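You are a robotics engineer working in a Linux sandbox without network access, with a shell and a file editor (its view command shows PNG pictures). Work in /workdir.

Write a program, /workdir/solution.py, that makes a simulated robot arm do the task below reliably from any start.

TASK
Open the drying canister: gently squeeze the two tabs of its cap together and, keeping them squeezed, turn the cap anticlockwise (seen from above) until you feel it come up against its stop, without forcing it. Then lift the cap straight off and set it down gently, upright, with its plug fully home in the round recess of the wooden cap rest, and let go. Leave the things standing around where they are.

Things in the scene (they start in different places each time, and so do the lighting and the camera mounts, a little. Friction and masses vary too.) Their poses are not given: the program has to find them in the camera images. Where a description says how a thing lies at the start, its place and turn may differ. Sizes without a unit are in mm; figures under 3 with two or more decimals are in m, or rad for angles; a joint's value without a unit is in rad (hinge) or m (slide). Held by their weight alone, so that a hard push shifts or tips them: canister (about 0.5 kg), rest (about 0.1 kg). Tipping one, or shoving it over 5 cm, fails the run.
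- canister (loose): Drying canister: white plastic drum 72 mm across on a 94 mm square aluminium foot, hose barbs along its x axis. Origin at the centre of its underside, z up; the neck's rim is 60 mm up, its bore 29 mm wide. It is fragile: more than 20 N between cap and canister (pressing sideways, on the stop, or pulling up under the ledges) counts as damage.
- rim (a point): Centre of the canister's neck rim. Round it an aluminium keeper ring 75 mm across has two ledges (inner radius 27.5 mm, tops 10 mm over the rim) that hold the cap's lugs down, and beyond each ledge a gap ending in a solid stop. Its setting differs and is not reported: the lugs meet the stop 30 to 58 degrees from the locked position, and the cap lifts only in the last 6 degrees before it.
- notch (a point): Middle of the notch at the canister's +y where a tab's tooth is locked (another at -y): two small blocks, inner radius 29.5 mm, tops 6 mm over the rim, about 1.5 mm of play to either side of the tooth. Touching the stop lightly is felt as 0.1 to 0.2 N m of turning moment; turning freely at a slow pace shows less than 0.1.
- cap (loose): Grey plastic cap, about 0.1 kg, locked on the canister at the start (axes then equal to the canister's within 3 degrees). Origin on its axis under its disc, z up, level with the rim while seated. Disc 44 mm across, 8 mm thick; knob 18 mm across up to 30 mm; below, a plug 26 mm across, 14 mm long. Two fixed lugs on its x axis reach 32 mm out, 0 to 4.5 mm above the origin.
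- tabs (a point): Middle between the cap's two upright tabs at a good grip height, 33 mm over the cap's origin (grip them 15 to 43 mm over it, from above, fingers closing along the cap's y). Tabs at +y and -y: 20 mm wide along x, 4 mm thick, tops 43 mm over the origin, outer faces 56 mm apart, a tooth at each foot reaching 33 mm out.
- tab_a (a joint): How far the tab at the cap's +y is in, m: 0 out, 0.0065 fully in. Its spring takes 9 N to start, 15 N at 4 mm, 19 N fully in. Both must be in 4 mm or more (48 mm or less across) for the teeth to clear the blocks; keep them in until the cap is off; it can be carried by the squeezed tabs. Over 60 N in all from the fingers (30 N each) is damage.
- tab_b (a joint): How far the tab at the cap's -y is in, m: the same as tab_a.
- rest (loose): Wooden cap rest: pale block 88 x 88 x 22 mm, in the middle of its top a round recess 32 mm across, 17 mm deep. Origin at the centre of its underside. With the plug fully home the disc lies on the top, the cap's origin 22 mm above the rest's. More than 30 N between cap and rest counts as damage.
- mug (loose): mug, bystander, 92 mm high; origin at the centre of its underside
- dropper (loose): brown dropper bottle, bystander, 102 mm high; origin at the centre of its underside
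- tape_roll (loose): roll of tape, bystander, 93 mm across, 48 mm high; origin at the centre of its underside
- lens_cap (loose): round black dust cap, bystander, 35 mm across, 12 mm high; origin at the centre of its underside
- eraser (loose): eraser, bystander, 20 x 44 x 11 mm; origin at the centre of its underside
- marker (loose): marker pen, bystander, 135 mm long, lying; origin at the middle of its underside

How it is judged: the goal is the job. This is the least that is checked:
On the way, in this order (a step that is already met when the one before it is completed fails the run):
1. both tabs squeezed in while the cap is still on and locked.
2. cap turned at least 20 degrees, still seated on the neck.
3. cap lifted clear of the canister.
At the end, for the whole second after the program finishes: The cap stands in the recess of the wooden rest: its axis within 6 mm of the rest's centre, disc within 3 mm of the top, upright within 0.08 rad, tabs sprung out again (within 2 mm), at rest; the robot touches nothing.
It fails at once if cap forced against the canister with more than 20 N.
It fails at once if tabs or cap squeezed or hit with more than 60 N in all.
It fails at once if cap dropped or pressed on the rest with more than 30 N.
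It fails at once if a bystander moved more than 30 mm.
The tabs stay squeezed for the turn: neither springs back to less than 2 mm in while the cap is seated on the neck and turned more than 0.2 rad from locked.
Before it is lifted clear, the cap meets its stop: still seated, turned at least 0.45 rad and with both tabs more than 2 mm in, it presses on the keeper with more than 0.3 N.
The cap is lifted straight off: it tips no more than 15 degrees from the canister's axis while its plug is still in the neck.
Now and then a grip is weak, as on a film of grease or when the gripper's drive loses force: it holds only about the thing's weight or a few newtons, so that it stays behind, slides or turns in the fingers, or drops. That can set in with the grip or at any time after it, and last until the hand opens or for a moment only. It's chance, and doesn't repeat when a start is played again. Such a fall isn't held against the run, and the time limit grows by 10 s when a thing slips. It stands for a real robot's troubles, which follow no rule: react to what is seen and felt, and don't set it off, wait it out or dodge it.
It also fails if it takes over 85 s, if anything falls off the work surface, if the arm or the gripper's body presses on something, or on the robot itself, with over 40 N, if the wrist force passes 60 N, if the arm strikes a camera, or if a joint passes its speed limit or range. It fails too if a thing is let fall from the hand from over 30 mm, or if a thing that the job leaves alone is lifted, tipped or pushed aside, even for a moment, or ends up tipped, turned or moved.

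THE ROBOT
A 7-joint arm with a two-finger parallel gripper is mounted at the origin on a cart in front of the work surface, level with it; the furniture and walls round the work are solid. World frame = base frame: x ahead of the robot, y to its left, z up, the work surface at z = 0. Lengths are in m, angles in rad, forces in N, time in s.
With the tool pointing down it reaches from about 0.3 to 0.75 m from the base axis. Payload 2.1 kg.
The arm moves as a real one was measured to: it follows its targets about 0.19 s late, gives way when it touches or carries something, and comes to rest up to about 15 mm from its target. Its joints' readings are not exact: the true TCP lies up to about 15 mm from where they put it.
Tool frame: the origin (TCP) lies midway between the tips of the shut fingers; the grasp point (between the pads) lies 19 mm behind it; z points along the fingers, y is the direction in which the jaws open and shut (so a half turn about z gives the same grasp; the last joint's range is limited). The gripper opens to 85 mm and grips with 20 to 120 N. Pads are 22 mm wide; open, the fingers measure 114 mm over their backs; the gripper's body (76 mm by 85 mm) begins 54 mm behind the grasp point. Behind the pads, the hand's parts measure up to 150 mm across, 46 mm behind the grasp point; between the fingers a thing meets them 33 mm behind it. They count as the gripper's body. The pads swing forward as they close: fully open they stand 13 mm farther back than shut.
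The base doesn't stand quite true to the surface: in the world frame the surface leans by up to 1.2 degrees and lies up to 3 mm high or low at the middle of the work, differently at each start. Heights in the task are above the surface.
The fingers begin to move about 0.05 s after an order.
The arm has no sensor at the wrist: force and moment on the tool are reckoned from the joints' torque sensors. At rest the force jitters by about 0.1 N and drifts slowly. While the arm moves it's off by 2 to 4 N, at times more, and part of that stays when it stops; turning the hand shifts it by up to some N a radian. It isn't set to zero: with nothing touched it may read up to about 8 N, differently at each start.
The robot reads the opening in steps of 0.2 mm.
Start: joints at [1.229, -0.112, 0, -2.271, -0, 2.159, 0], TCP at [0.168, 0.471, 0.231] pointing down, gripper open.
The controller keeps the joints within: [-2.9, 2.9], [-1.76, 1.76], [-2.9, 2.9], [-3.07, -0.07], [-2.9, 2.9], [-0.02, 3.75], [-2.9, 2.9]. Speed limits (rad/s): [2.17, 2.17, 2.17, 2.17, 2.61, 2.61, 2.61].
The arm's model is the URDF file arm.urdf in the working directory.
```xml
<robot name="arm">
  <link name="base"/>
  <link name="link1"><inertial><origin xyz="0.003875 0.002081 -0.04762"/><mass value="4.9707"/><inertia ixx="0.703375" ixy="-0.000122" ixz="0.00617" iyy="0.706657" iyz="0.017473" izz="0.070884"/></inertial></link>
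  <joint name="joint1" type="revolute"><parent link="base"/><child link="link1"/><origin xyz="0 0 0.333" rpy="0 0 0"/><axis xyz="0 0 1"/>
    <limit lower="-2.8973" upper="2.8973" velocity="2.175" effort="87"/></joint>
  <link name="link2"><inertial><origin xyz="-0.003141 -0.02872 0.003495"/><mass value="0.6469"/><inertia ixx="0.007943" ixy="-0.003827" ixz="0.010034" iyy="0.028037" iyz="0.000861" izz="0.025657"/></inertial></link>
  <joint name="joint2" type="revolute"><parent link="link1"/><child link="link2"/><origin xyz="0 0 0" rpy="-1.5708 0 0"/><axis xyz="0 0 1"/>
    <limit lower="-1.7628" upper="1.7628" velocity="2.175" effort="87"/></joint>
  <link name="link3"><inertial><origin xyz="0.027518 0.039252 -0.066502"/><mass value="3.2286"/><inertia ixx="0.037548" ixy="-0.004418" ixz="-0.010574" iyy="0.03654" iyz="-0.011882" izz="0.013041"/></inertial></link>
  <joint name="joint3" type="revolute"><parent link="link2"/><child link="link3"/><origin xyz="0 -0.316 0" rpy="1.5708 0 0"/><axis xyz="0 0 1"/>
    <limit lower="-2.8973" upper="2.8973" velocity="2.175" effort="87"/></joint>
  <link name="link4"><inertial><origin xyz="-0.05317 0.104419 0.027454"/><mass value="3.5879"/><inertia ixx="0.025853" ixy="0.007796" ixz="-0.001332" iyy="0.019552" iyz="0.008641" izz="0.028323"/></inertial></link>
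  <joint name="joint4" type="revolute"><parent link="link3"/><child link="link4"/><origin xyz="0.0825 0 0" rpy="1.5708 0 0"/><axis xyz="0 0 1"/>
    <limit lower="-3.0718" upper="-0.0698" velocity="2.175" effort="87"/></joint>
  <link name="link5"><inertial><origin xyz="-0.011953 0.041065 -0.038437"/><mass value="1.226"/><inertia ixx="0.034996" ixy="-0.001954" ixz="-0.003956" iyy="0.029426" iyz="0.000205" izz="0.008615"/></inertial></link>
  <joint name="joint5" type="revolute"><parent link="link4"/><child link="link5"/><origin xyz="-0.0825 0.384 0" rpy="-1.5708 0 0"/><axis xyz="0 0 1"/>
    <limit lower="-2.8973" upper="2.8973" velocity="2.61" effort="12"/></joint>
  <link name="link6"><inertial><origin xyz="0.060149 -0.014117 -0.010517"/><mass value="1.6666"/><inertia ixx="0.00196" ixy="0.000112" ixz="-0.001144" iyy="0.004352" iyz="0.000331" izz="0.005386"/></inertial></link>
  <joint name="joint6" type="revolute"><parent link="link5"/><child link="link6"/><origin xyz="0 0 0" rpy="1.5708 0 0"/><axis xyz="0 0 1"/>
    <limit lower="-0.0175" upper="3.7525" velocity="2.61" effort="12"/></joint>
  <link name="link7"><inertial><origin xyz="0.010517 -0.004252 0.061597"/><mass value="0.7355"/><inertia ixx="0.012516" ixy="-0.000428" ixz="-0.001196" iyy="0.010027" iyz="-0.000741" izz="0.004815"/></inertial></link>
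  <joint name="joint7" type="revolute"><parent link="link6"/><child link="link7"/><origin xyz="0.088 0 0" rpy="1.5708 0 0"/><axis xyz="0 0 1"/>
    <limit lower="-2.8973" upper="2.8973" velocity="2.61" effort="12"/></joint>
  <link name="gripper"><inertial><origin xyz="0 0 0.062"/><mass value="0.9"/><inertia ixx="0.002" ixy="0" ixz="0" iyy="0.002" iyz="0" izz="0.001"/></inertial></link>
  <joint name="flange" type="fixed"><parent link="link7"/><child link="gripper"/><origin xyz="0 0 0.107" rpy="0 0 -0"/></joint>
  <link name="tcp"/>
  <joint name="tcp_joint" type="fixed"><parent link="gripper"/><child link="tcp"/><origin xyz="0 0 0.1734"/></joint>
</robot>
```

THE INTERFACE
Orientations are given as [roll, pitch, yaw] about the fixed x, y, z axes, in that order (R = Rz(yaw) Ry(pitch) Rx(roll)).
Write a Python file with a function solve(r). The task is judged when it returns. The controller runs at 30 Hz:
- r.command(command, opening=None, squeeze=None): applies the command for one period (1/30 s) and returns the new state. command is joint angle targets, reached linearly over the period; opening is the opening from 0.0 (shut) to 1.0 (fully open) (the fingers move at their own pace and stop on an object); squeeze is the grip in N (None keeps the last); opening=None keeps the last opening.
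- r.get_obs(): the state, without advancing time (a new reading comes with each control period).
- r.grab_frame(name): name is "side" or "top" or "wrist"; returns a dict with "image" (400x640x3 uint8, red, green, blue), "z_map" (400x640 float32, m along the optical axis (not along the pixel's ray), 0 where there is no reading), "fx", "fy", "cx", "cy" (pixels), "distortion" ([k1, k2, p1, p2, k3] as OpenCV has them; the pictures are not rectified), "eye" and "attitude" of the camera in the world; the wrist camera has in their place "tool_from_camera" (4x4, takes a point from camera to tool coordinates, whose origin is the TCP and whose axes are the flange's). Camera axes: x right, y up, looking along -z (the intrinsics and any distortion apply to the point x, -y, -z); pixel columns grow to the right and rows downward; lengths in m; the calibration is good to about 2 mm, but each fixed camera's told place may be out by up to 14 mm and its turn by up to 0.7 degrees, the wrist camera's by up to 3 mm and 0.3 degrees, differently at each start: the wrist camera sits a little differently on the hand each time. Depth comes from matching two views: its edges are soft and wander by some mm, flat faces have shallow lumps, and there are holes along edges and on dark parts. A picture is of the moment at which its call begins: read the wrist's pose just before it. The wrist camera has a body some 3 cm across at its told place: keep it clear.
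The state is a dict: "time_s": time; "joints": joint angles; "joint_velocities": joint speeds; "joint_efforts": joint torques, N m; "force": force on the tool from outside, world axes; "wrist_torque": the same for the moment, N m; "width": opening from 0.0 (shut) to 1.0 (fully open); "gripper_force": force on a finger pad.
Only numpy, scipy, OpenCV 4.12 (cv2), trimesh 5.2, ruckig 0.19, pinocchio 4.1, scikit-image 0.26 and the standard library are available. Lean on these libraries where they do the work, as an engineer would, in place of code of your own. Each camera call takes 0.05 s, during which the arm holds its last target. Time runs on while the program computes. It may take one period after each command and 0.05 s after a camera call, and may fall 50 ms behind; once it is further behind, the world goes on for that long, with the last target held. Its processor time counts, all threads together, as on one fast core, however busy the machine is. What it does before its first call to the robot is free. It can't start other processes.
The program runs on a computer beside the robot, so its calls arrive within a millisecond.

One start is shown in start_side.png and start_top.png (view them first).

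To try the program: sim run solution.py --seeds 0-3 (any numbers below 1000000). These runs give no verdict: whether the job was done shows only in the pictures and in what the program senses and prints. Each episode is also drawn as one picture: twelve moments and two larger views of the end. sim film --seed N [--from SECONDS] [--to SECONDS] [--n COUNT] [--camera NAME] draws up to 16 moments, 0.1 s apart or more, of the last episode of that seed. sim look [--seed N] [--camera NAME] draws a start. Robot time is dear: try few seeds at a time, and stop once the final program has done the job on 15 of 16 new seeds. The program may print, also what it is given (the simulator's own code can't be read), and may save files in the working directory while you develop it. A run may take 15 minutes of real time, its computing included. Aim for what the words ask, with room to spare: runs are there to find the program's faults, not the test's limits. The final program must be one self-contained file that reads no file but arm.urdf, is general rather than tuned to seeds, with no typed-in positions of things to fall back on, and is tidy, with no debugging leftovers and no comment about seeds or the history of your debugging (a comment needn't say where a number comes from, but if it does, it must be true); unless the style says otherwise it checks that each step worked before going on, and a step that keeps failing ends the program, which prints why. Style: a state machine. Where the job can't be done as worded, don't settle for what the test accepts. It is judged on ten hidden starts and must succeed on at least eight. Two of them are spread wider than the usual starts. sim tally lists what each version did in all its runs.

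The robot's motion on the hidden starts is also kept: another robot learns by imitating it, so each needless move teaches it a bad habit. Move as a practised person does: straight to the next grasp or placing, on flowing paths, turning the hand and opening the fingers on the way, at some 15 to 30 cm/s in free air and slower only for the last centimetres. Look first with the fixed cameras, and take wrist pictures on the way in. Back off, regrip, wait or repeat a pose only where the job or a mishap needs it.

View /workdir/start_side.png

View /workdir/start_top.png

```bash
cd /workdir; ls -la; sim --help; nproc; python -V; cat arm.urdf | head -5
```

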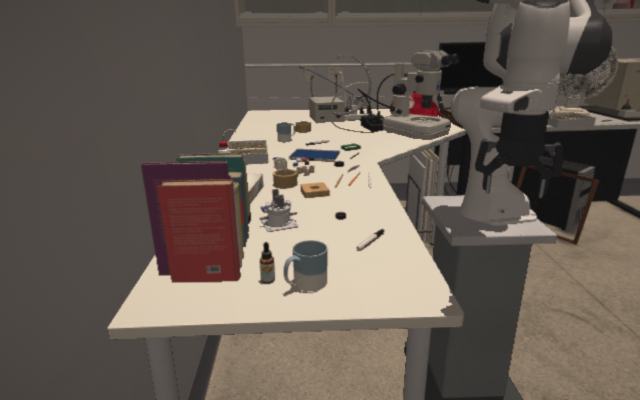

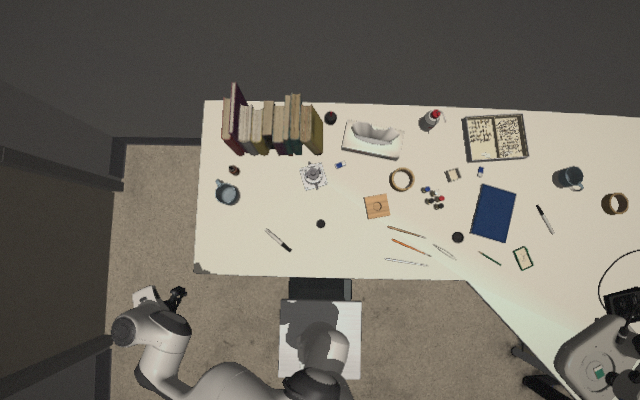

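```text
total 656
drwxr-xr-x  3 agent agent   4096 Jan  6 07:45 .
drwxr-xr-x 23 root  root    4096 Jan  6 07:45 ..
-rw-r--r--  1 agent agent   3563 Jan  1  1970 arm.urdf
drwxr-xr-x  2 agent agent   4096 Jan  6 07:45 pics
-rw-r--r--  1 agent agent 258236 Jan  1  1970 start_side.png
-rw-r--r--  1 agent agent 392211 Jan  1  1970 start_top.png
usage: sim [-h] {run,look,film,tally} ...

positional arguments:
  {run,look,film,tally}

options:
  -h, --help            show this help message and exit
4
Python 3.13.15
<robot name="arm">
  <link name="base"/>
  <link name="link1"><inertial><origin xyz="0.003875 0.002081 -0.04762"/><mass value="4.9707"/><inertia ixx="0.703375" ixy="-0.000122" ixz="0.00617" iyy="0.706657" iyz="0.017473" izz="0.070884"/></inertial></link>
  <joint name="joint1" type="revolute"><parent link="base"/><child link="link1"/><origin xyz="0 0 0.333" rpy="0 0 0"/><axis xyz="0 0 1"/>
    <limit lower="-2.8973" upper="2.8973" velocity="2.175" effort="87"/></joint>
```

```bash
cd /workdir; for c in run look film tally; do sim $c --help; done; ls pics; for s in 1 2 3; do sim look --seed $s --camera top; done; sim look --seed 1 --camera wrist; python -c "import matplotlib; print('mpl')"; python -c "import mujoco"
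```

```text
usage: sim run [-h] [--seeds SEEDS] [--film] program

positional arguments:
  program

options:
  -h, --help     show this help message and exit
  --seeds SEEDS
  --film
usage: sim look [-h] [--seed SEED] [--camera CAMERA]

options:
  -h, --help       show this help message and exit
  --seed SEED
  --camera CAMERA
usage: sim film [-h] [--seed SEED] [--from START] [--to STOP] [--n N]
                [--camera CAMERA]

options:
  -h, --help       show this help message and exit
  --seed SEED
  --from START
  --to STOP
  --n N
  --camera CAMERA
usage: sim tally [-h] [program]

positional arguments:
  program

options:
  -h, --help  show this help message and exit
picture: /workdir/pics/look_1.png
picture: /workdir/pics/look_2.png
picture: /workdir/pics/look_3.png
picture: /workdir/pics/look_4.png
Traceback (most recent call last):
  File "<string>", line 1, in <module>
    import matplotlib; print('mpl')
    ^^^^^^^^^^^^^^^^^
ModuleNotFoundError: No module named 'matplotlib'
```

```bash
cd /workdir; python -c "
import cv2,numpy as np
a=[cv2.imread(f'pics/look_{i}.png') for i in (1,2,3,4)]
print([x.shape for x in a])
cv2.imwrite('m.png',np.vstack([np.hstack(a[:2]),np.hstack(a[2:])]))"
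```

View /workdir/m.png

```text
[(400, 640, 3), (400, 640, 3), (400, 640, 3), (400, 640, 3)]
```

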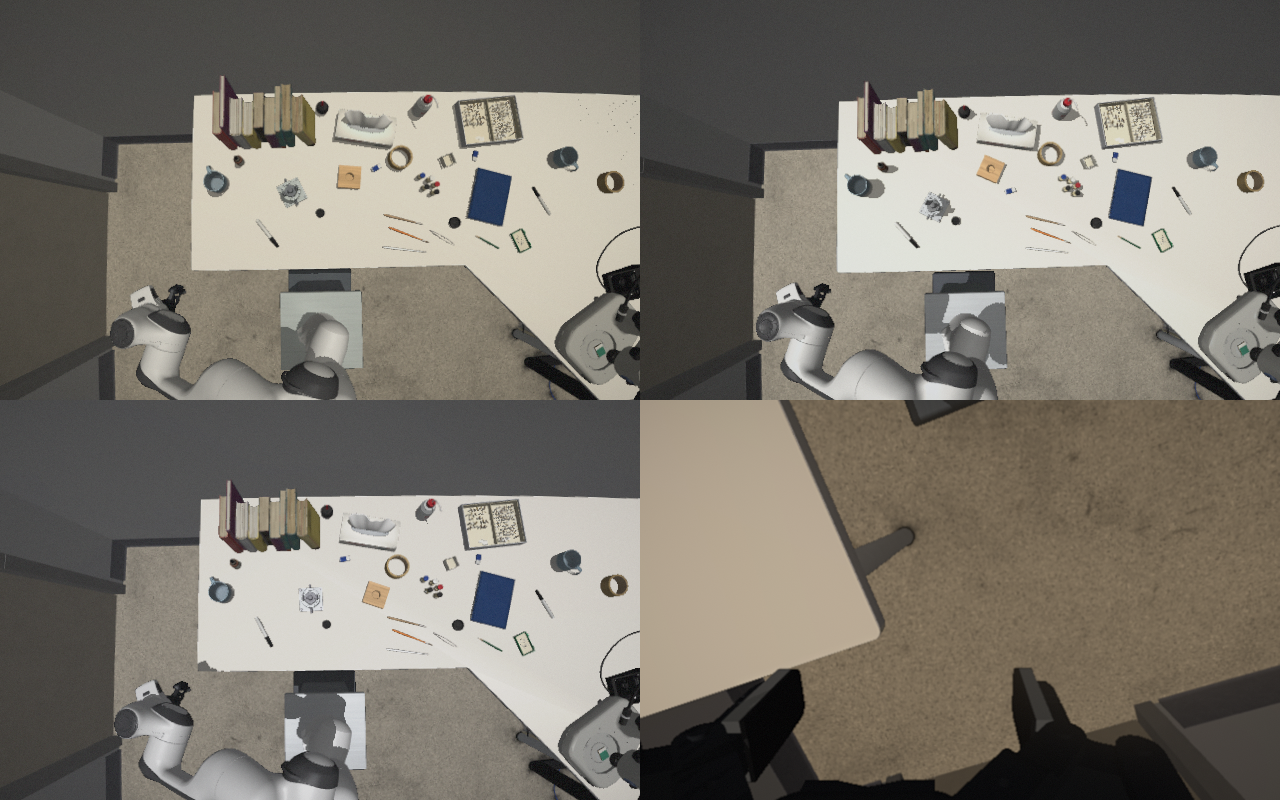

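```bash
cd /workdir; mkdir -p data; cat > grab.py <<'E'
import pickle, time, os, numpy as np
def solve(r):
    o=r.get_obs()
    d={n:r.grab_frame(n) for n in ('top','side','wrist')}
    d['obs']=o
    pickle.dump(d,open(f'data/fix_{time.time():.3f}.pkl','wb'))
    print(o)
    for n in ('top','side','wrist'):
        print(n,{k:v for k,v in d[n].items() if k not in('image','z_map')})
E
time sim run grab.py --seeds 0-1; ls data
```

```text
seed 0: ran (1.45 s)
  peaks (forces smoothed over 0.04 s; joint_speed as a share of its limit): {'wrist_N': 0.05, 'joint_speed': 0.0}
  printed:
    {'time_s': 0.0, 'joints': array([ 1.22898143e+00, -1.12727877e-01, -4.52409134e-07, -2.27019072e+00,
           -3.85944202e-08,  2.15946268e+00,  3.51795056e-05]), 'joint_velocities': array([-0.00193251, -0.00063016, -0.0016339 ,  0.00016749,  0.00115335,
            0.00358523,  0.00023718]), 'joint_efforts': array([  0.80290853, -28.3823071 ,   0.60840671,  22.86620291,
             0.92938686,   1.74564817,  -0.19377318]), 'force': array([ 2.64633384,  3.24124877, -5.31139722]), 'wrist_torque': array([ 0.41791434, -0.67710098, -0.20709134]), 'gripper_force': 0.0, 'width': 0.9992740046838406}
    top {'fx': 355.2362943736247, 'fy': 355.2362943736247, 'cx': 319.7069980861053, 'cy': 198.69774807715066, 'distortion': array([-0.07318005,  0.        ,  0.        ,  0.        ,  0.        ]), 'eye': array([0.3928961 , 0.00677418, 1.41418696]), 'attitude': array([ 0.10955947,  0.00988352, -1.57382953])}
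    side {'fx': 430.2345863601102, 'fy': 430.2345863601102, 'cx': 321.92680138408156, 'cy': 193.71261197838652, 'distortion': array([0.03704983, 0.        , 0.        , 0.        , 0.        ]), 'eye': array([0.54944888, 1.24256272, 0.53554446]), 'attitude': array([1.22000601, 0.00617283, 3.1144765 ])}
    wrist {'fx': 353.80028564325227, 'fy': 353.80028564325227, 'cx': 320.80390461694117, 'cy': 202.970260531768, 'distortion': array([0.01966468, 0.        , 0.        , 0.        , 0.        ]), 'tool_from_camera': array([[-5.37874462e-04, -9.56871658e-01, -2.90510485e-01,
            -7.44197079e-02],
           [-9.99999736e-01,  6.56357606e-04, -3.10404182e-04,
            -1.93494419e-02],
           [ 4.87695730e-04,  2.90510241e-01, -9.56871758e-01,
            -1.43008628e-01],
           [ 0.00000000e+00,  0.00000000e+00,  0.00000000e+00,
             1.00000000e+00]])}
seed 1: ran (1.45 s)
  peaks (forces smoothed over 0.04 s; joint_speed as a share of its limit): {'wrist_N': 0.08, 'joint_speed': 0.0}
  printed:
    {'time_s': 0.0, 'joints': array([ 1.22900397e+00, -1.12690893e-01,  4.03788646e-06, -2.27020968e+00,
            6.37758756e-06,  2.15952904e+00, -9.34085535e-06]), 'joint_velocities': array([-1.62823010e-03,  9.30262093e-05,  2.13316773e-03,  2.28370795e-03,
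            1.22513738e-03,  1.22247133e-03,  8.09059023e-04]), 'joint_efforts': array([  0.51505579, -26.26143298,   0.34983385,  24.1275021 ,
             0.52778969,   3.15403553,  -0.20260917]), 'force': array([-0.02705306, -4.40544028, -1.40510812]), 'wrist_torque': array([-0.21073692,  0.05706402, -0.20812222]), 'gripper_force': 0.0, 'width': 0.9992740046838406}
    top {'fx': 355.2362943736247, 'fy': 355.2362943736247, 'cx': 319.7069980861053, 'cy': 198.69774807715066, 'distortion': array([-0.07318005,  0.        ,  0.        ,  0.        ,  0.        ]), 'eye': array([0.40549582, 0.01637996, 1.40254837]), 'attitude': array([ 6.98494696e-02, -9.87842921e-04, -1.58975337e+00])}
    side {'fx': 430.2345863601102, 'fy': 430.2345863601102, 'cx': 321.92680138408156, 'cy': 193.71261197838652, 'distortion': array([0.03704983, 0.        , 0.        , 0.        , 0.        ]), 'eye': array([0.57605521, 1.25320282, 0.54094675]), 'attitude': array([ 1.2170891 , -0.01184501,  3.09610194])}
    wrist {'fx': 353.80028564325227, 'fy': 353.80028564325227, 'cx': 320.80390461694117, 'cy': 202.970260531768, 'distortion': array([0.01966468, 0.        , 0.        , 0.        , 0.        ]), 'tool_from_camera': array([[-5.37874462e-04, -9.56871658e-01, -2.90510485e-01,
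            -7.44196591e-02],
           [-9.99999736e-01,  6.56357606e-04, -3.10404182e-04,
            -1.93507173e-02],
           [ 4.87695730e-04,  2.90510241e-01, -9.56871758e-01,
            -1.43010458e-01],
           [ 0.00000000e+00,  0.00000000e+00,  0.00000000e+00,
             1.00000000e+00]])}
2 run
fix_1799221640.806.pkl
fix_1799221641.601.pkl

real	0m4.893s
user	0m0.021s
sys	0m0.004s
```

```bash
cd /workdir; sed -i '/print/d;/^    for n in/d' grab.py; sim run grab.py --seeds 2-23 | grep -c ran; cat > lib0.py <<'E'
import numpy as np, cv2, pickle, glob
from scipy.spatial.transform import Rotation as Rot
def cloud(f,T):
    h,w=f['z_map'].shape
    K=np.array([[f['fx'],0,f['cx']],[0,f['fy'],f['cy']],[0,0,1]])
    uv=np.stack(np.meshgrid(np.arange(w),np.arange(h)),-1).reshape(-1,1,2).astype(np.float32)
    n=cv2.undistortPoints(uv,K,np.asarray(f['distortion'])).reshape(h,w,2)
    z=f['z_map']
    P=np.stack([n[...,0]*z,-n[...,1]*z,-z],-1)
    return P@T[:3,:3].T+T[:3,3]
def fixT(f):
    T=np.eye(4);T[:3,:3]=Rot.from_euler('xyz',f['attitude']).as_matrix();T[:3,3]=f['eye'];return T
E
python - <<'E'
from lib0 import *
fs=sorted(glob.glob('data/fix*'))
rows=[]
for p in fs[:4]:
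    d=pickle.load(open(p,'rb'))
    r=[]
    for n,(x0,y0,x1,y1) in (('top',(230,130,420,260)),('side',(210,140,400,270))):
        f=d[n];P=cloud(f,fixT(f))
        H=cv2.applyColorMap(np.clip((P[...,2]+.02)/.14*255,0,255).astype(np.uint8),cv2.COLORMAP_TURBO);H[f['z_map']==0]=0
        r+=[cv2.resize(a[y0:y1,x0:x1],None,fx=2.4,fy=2.4,interpolation=cv2.INTER_NEAREST) for a in (f['image'][...,::-1],H)]
    rows.append(np.hstack(r))
cv2.imwrite('m.png',np.vstack(rows))
rows=[pickle.load(open(p,'rb'))['top']['image'][70:280,180:470,::-1] for p in fs]
cv2.imwrite('m2.png',np.vstack([np.hstack(rows[i:i+6]) for i in range(0,24,6)]))
E
```

View /workdir/m.png

View /workdir/m2.png

```text
22
```

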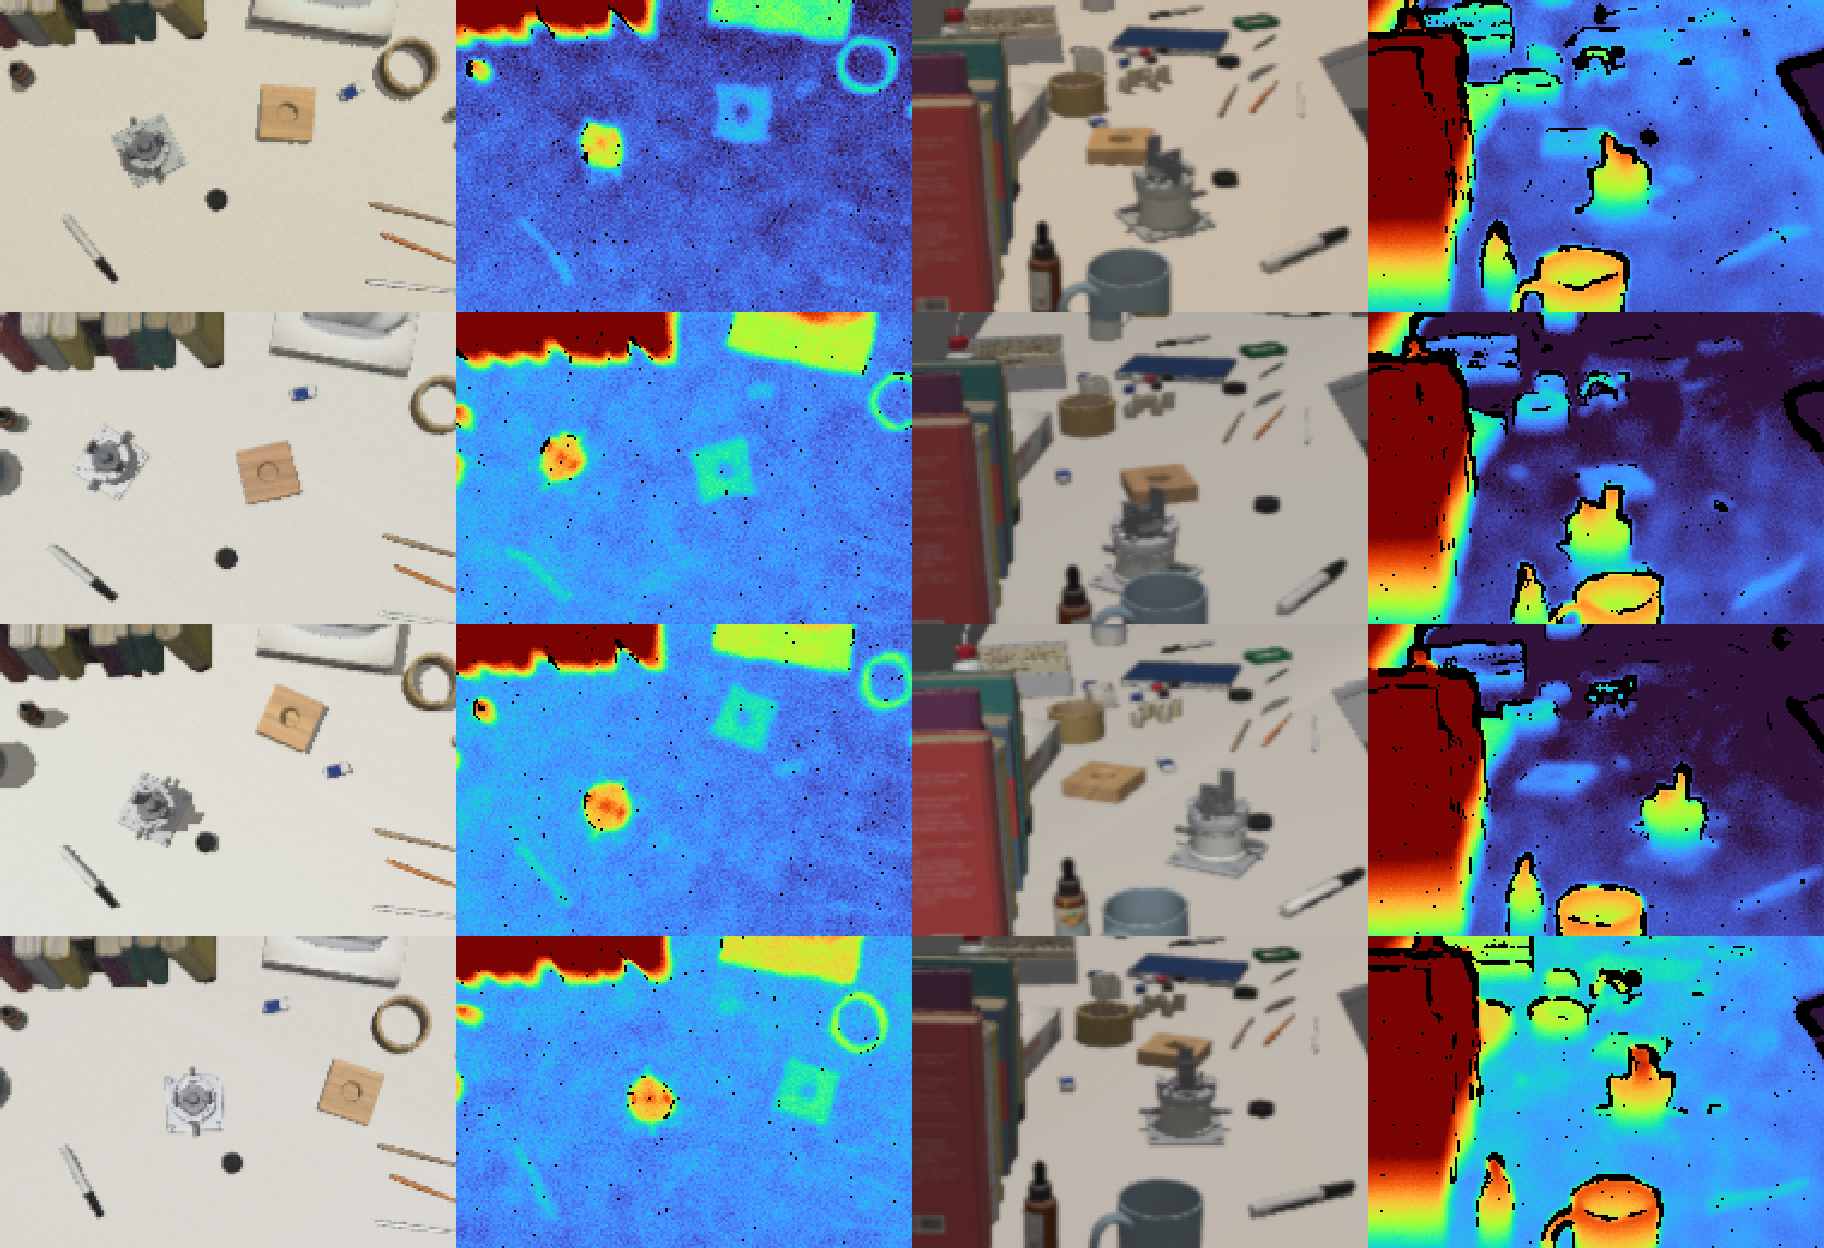

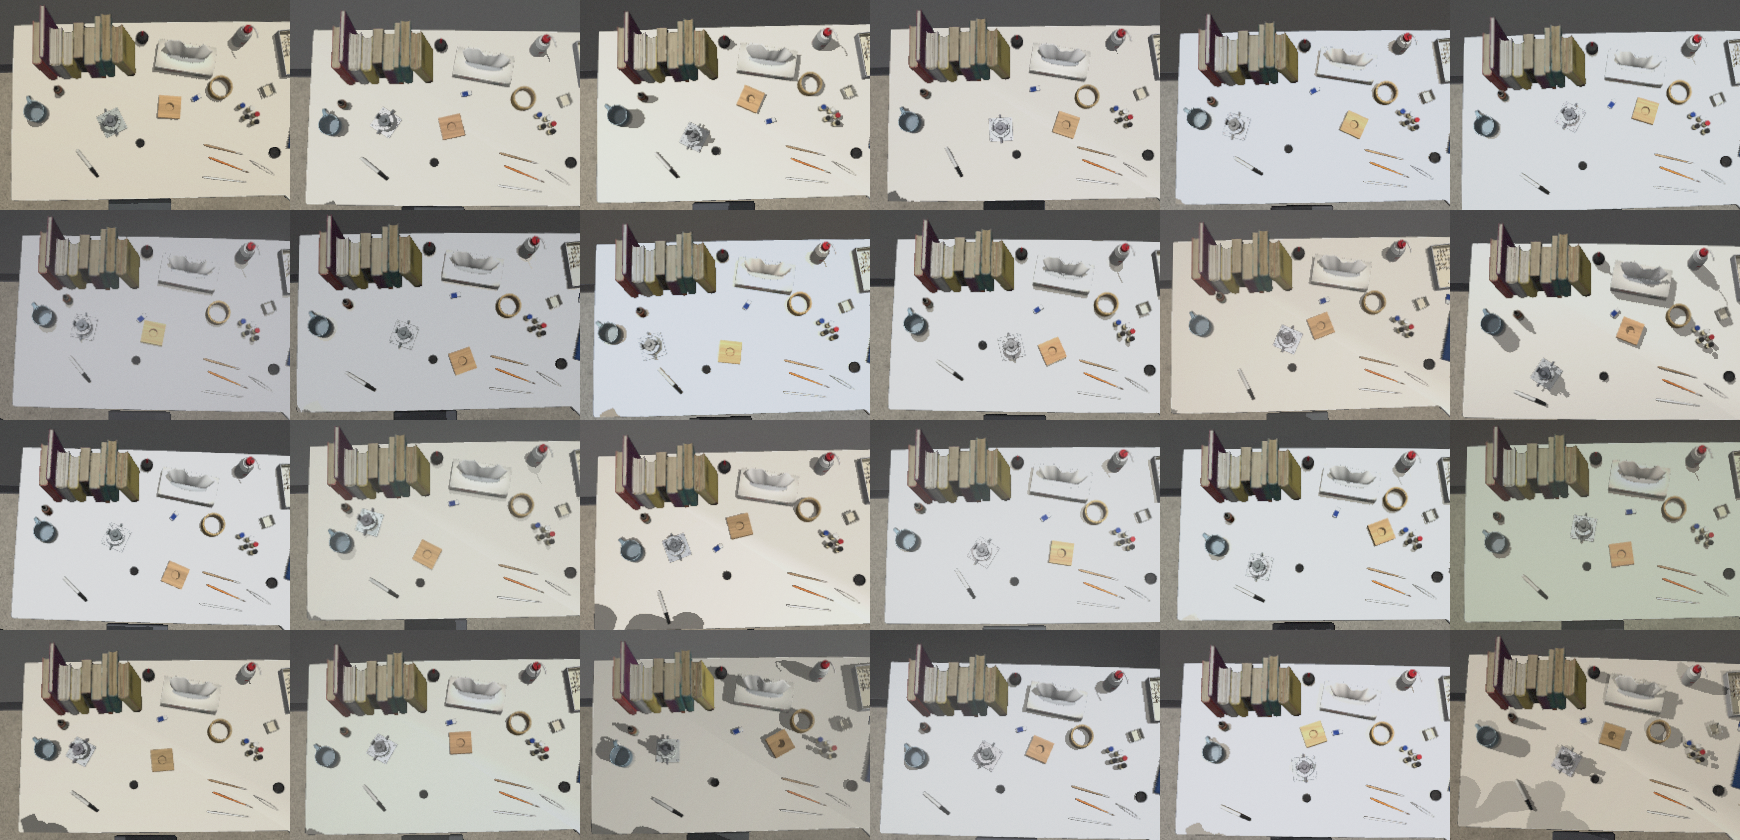

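```bash
cd /workdir; cat > coarse.py <<'E'
from lib0 import *
import time
CELL=0.004; X0,Y0,NX,NY=0.25,-0.55,150,275
def fit_plane(P,band=(0.03,0.012,0.006,0.004)):
    c=np.array([0,0,np.median(P[np.abs(P[:,2])<0.04,2])])
    A=np.c_[P[:,:2],np.ones(len(P))]
    for b in band:
        k=np.abs(P[:,2]-A@c)<b
        c=np.linalg.lstsq(A[k],P[k,2],rcond=None)[0]
    return c
def hmap(f):
    P=cloud(f,fixT(f))[f['z_map']>0]
    k=(P[:,0]>X0)&(P[:,0]<X0+NX*CELL)&(P[:,1]>Y0)&(P[:,1]<Y0+NY*CELL);P=P[k]
    c=fit_plane(P[::5])
    h=P[:,2]-P[:,:2]@c[:2]-c[2]
    i=((P[:,0]-X0)/CELL).astype(int);j=((P[:,1]-Y0)/CELL).astype(int)
    S=np.bincount(i*NY+j,h,NX*NY).reshape(NX,NY);N=np.bincount(i*NY+j,None,NX*NY).reshape(NX,NY)
    return S/np.maximum(N,1),(N>0).astype(float),c
def score(H,V,parts):
    g=(np.arange(41)-20)*CELL;x,y=np.meshgrid(g,g,indexing='ij')
    out=0
    for m,lo,hi in parts(x,y):
        m=m.astype(float)
        ok=V*((H>lo)&(H<hi))
        out=out+cv2.filter2D(ok,-1,m)/np.maximum(cv2.filter2D(V,-1,m),0.4*m.sum())
    return out
def can(x,y):
    r=np.hypot(x,y)
    return [(r<.016,.06,.11),((r>.016)&(r<.034),.052,.105),((r>.046)&(r<.06),-.01,.03)]
def rest(a):
    def f(x,y):
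        u=x*np.cos(a)+y*np.sin(a);v=-x*np.sin(a)+y*np.cos(a);s=np.maximum(abs(u),abs(v));r=np.hypot(x,y)
        return [(r<.011,-.005,.016),((r>.02)&(s<.04),.014,.03),((s>.05)&(s<.06),-.01,.01)]
    return f
if __name__=='__main__':
  for p in sorted(glob.glob('data/fix*')):
    d=pickle.load(open(p,'rb'));t=time.time()
    H,V,c=hmap(d['top'])
    o=''
    for S in (score(H,V,can),np.max([score(H,V,rest(a)) for a in np.radians(np.arange(0,90,15))],0)):
        i,j=np.unravel_index(S.argmax(),S.shape);s=S.max()
        S=S.copy();S[max(i-12,0):i+12,max(j-12,0):j+12]=0
        o+=f' | {X0+(i+.5)*CELL:.3f} {Y0+(j+.5)*CELL:.3f} {s:.2f} 2nd {S.max():.2f}'
    I,J=np.nonzero(H>0.13);
    print(o,c.round(4),round(time.time()-t,3),'tall x',round(X0+I[I>50].min()*CELL,3),H[50:].max().round(3))
E
python coarse.py
```

```text
 | 0.536 0.128 2.88 2nd 2.24 | 0.588 -0.104 2.94 2nd 2.25 [-0.0183  0.0071  0.0033] 0.13 tall x 0.71 0.279
 | 0.576 0.200 2.84 2nd 1.97 | 0.560 -0.064 2.95 2nd 2.27 [-0.003   0.012   0.0075] 0.125 tall x 0.726 0.281
 | 0.504 0.120 3.00 2nd 2.04 | 0.652 -0.116 2.96 2nd 2.26 [0.0062 0.018  0.0022] 0.124 tall x 0.726 0.278
 | 0.524 0.036 2.92 2nd 2.04 | 0.536 -0.224 2.98 2nd 2.27 [ 0.0167 -0.003  -0.0009] 0.125 tall x 0.71 0.279
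 | 0.552 0.268 2.93 2nd 2.07 | 0.548 -0.216 2.95 2nd 2.23 [-0.0024  0.0163 -0.011 ] 0.125 tall x 0.718 0.281
 | 0.600 0.084 2.97 2nd 2.20 | 0.612 -0.224 2.93 2nd 2.26 [-0.017  -0.0022 -0.0036] 0.124 tall x 0.71 0.279
 | 0.564 0.228 2.97 2nd 2.07 | 0.548 -0.056 2.86 2nd 2.23 [-0.011  -0.0031  0.0173] 0.123 tall x 0.714 0.279
 | 0.540 0.084 2.91 2nd 2.05 | 0.436 -0.144 2.99 2nd 2.26 [ 0.0192  0.0165 -0.0013] 0.125 tall x 0.71 0.276
 | 0.520 0.268 2.88 2nd 2.15 | 0.484 -0.044 2.97 2nd 2.26 [-0.0076 -0.0018  0.0099] 0.123 tall x 0.718 0.28
 | 0.516 0.028 2.84 2nd 2.02 | 0.496 -0.140 2.94 2nd 2.38 [-0.0101 -0.0094 -0.0001] 0.125 tall x 0.734 0.28
 | 0.528 0.040 2.98 2nd 2.12 | 0.576 -0.096 2.96 2nd 2.26 [-0.014   0.0178  0.0059] 0.124 tall x 0.714 0.279
 | 0.396 0.180 2.91 2nd 2.24 | 0.572 -0.148 2.91 2nd 2.29 [ 0.0001 -0.0072 -0.002 ] 0.125 tall x 0.694 0.276
 | 0.584 0.112 2.83 2nd 2.01 | 0.432 -0.136 2.93 2nd 2.29 [ 0.0182 -0.0034 -0.0109] 0.123 tall x 0.714 0.279
 | 0.644 0.268 2.93 2nd 2.02 | 0.512 0.032 2.92 2nd 2.26 [-0.0017  0.0085  0.0056] 0.126 tall x 0.73 0.278
 | 0.556 0.200 2.92 2nd 2.05 | 0.636 -0.060 2.94 2nd 2.29 [ 0.0093 -0.0088 -0.0066] 0.125 tall x 0.71 0.279
 | 0.524 0.128 2.91 2nd 2.07 | 0.512 -0.184 2.94 2nd 2.26 [-0.0031  0.0202  0.0031] 0.126 tall x 0.71 0.278
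 | 0.452 0.172 2.90 2nd 2.14 | 0.584 -0.328 2.91 2nd 2.36 [-0.0001 -0.0168  0.0089] 0.125 tall x 0.706 0.277
 | 0.592 0.044 2.90 2nd 2.25 | 0.484 -0.104 2.95 2nd 2.23 [ 0.0004  0.0183 -0.0023] 0.126 tall x 0.702 0.278
 | 0.576 0.280 2.93 2nd 2.05 | 0.532 -0.064 2.94 2nd 2.27 [ 0.017   0.0099 -0.0226] 0.124 tall x 0.718 0.279
 | 0.592 0.220 2.95 2nd 2.11 | 0.612 -0.108 2.96 2nd 2.29 [ 0.0147  0.0143 -0.0111] 0.124 tall x 0.718 0.278
 | 0.564 0.188 2.85 2nd 2.10 | 0.584 -0.264 2.97 2nd 2.24 [ 0.0089 -0.0224  0.0047] 0.124 tall x 0.71 0.278
 | 0.576 0.104 2.95 2nd 2.02 | 0.604 -0.116 2.94 2nd 2.25 [-0.0098 -0.0028  0.0255] 0.125 tall x 0.726 0.277
 | 0.508 -0.012 2.93 2nd 2.14 | 0.652 -0.048 2.96 2nd 2.27 [-0.0036 -0.0042  0.0103] 0.124 tall x 0.714 0.277
 | 0.516 0.076 2.98 2nd 2.12 | 0.620 -0.108 2.94 2nd 2.26 [ 0.0101 -0.0104 -0.0061] 0.123 tall x 0.714 0.28
```

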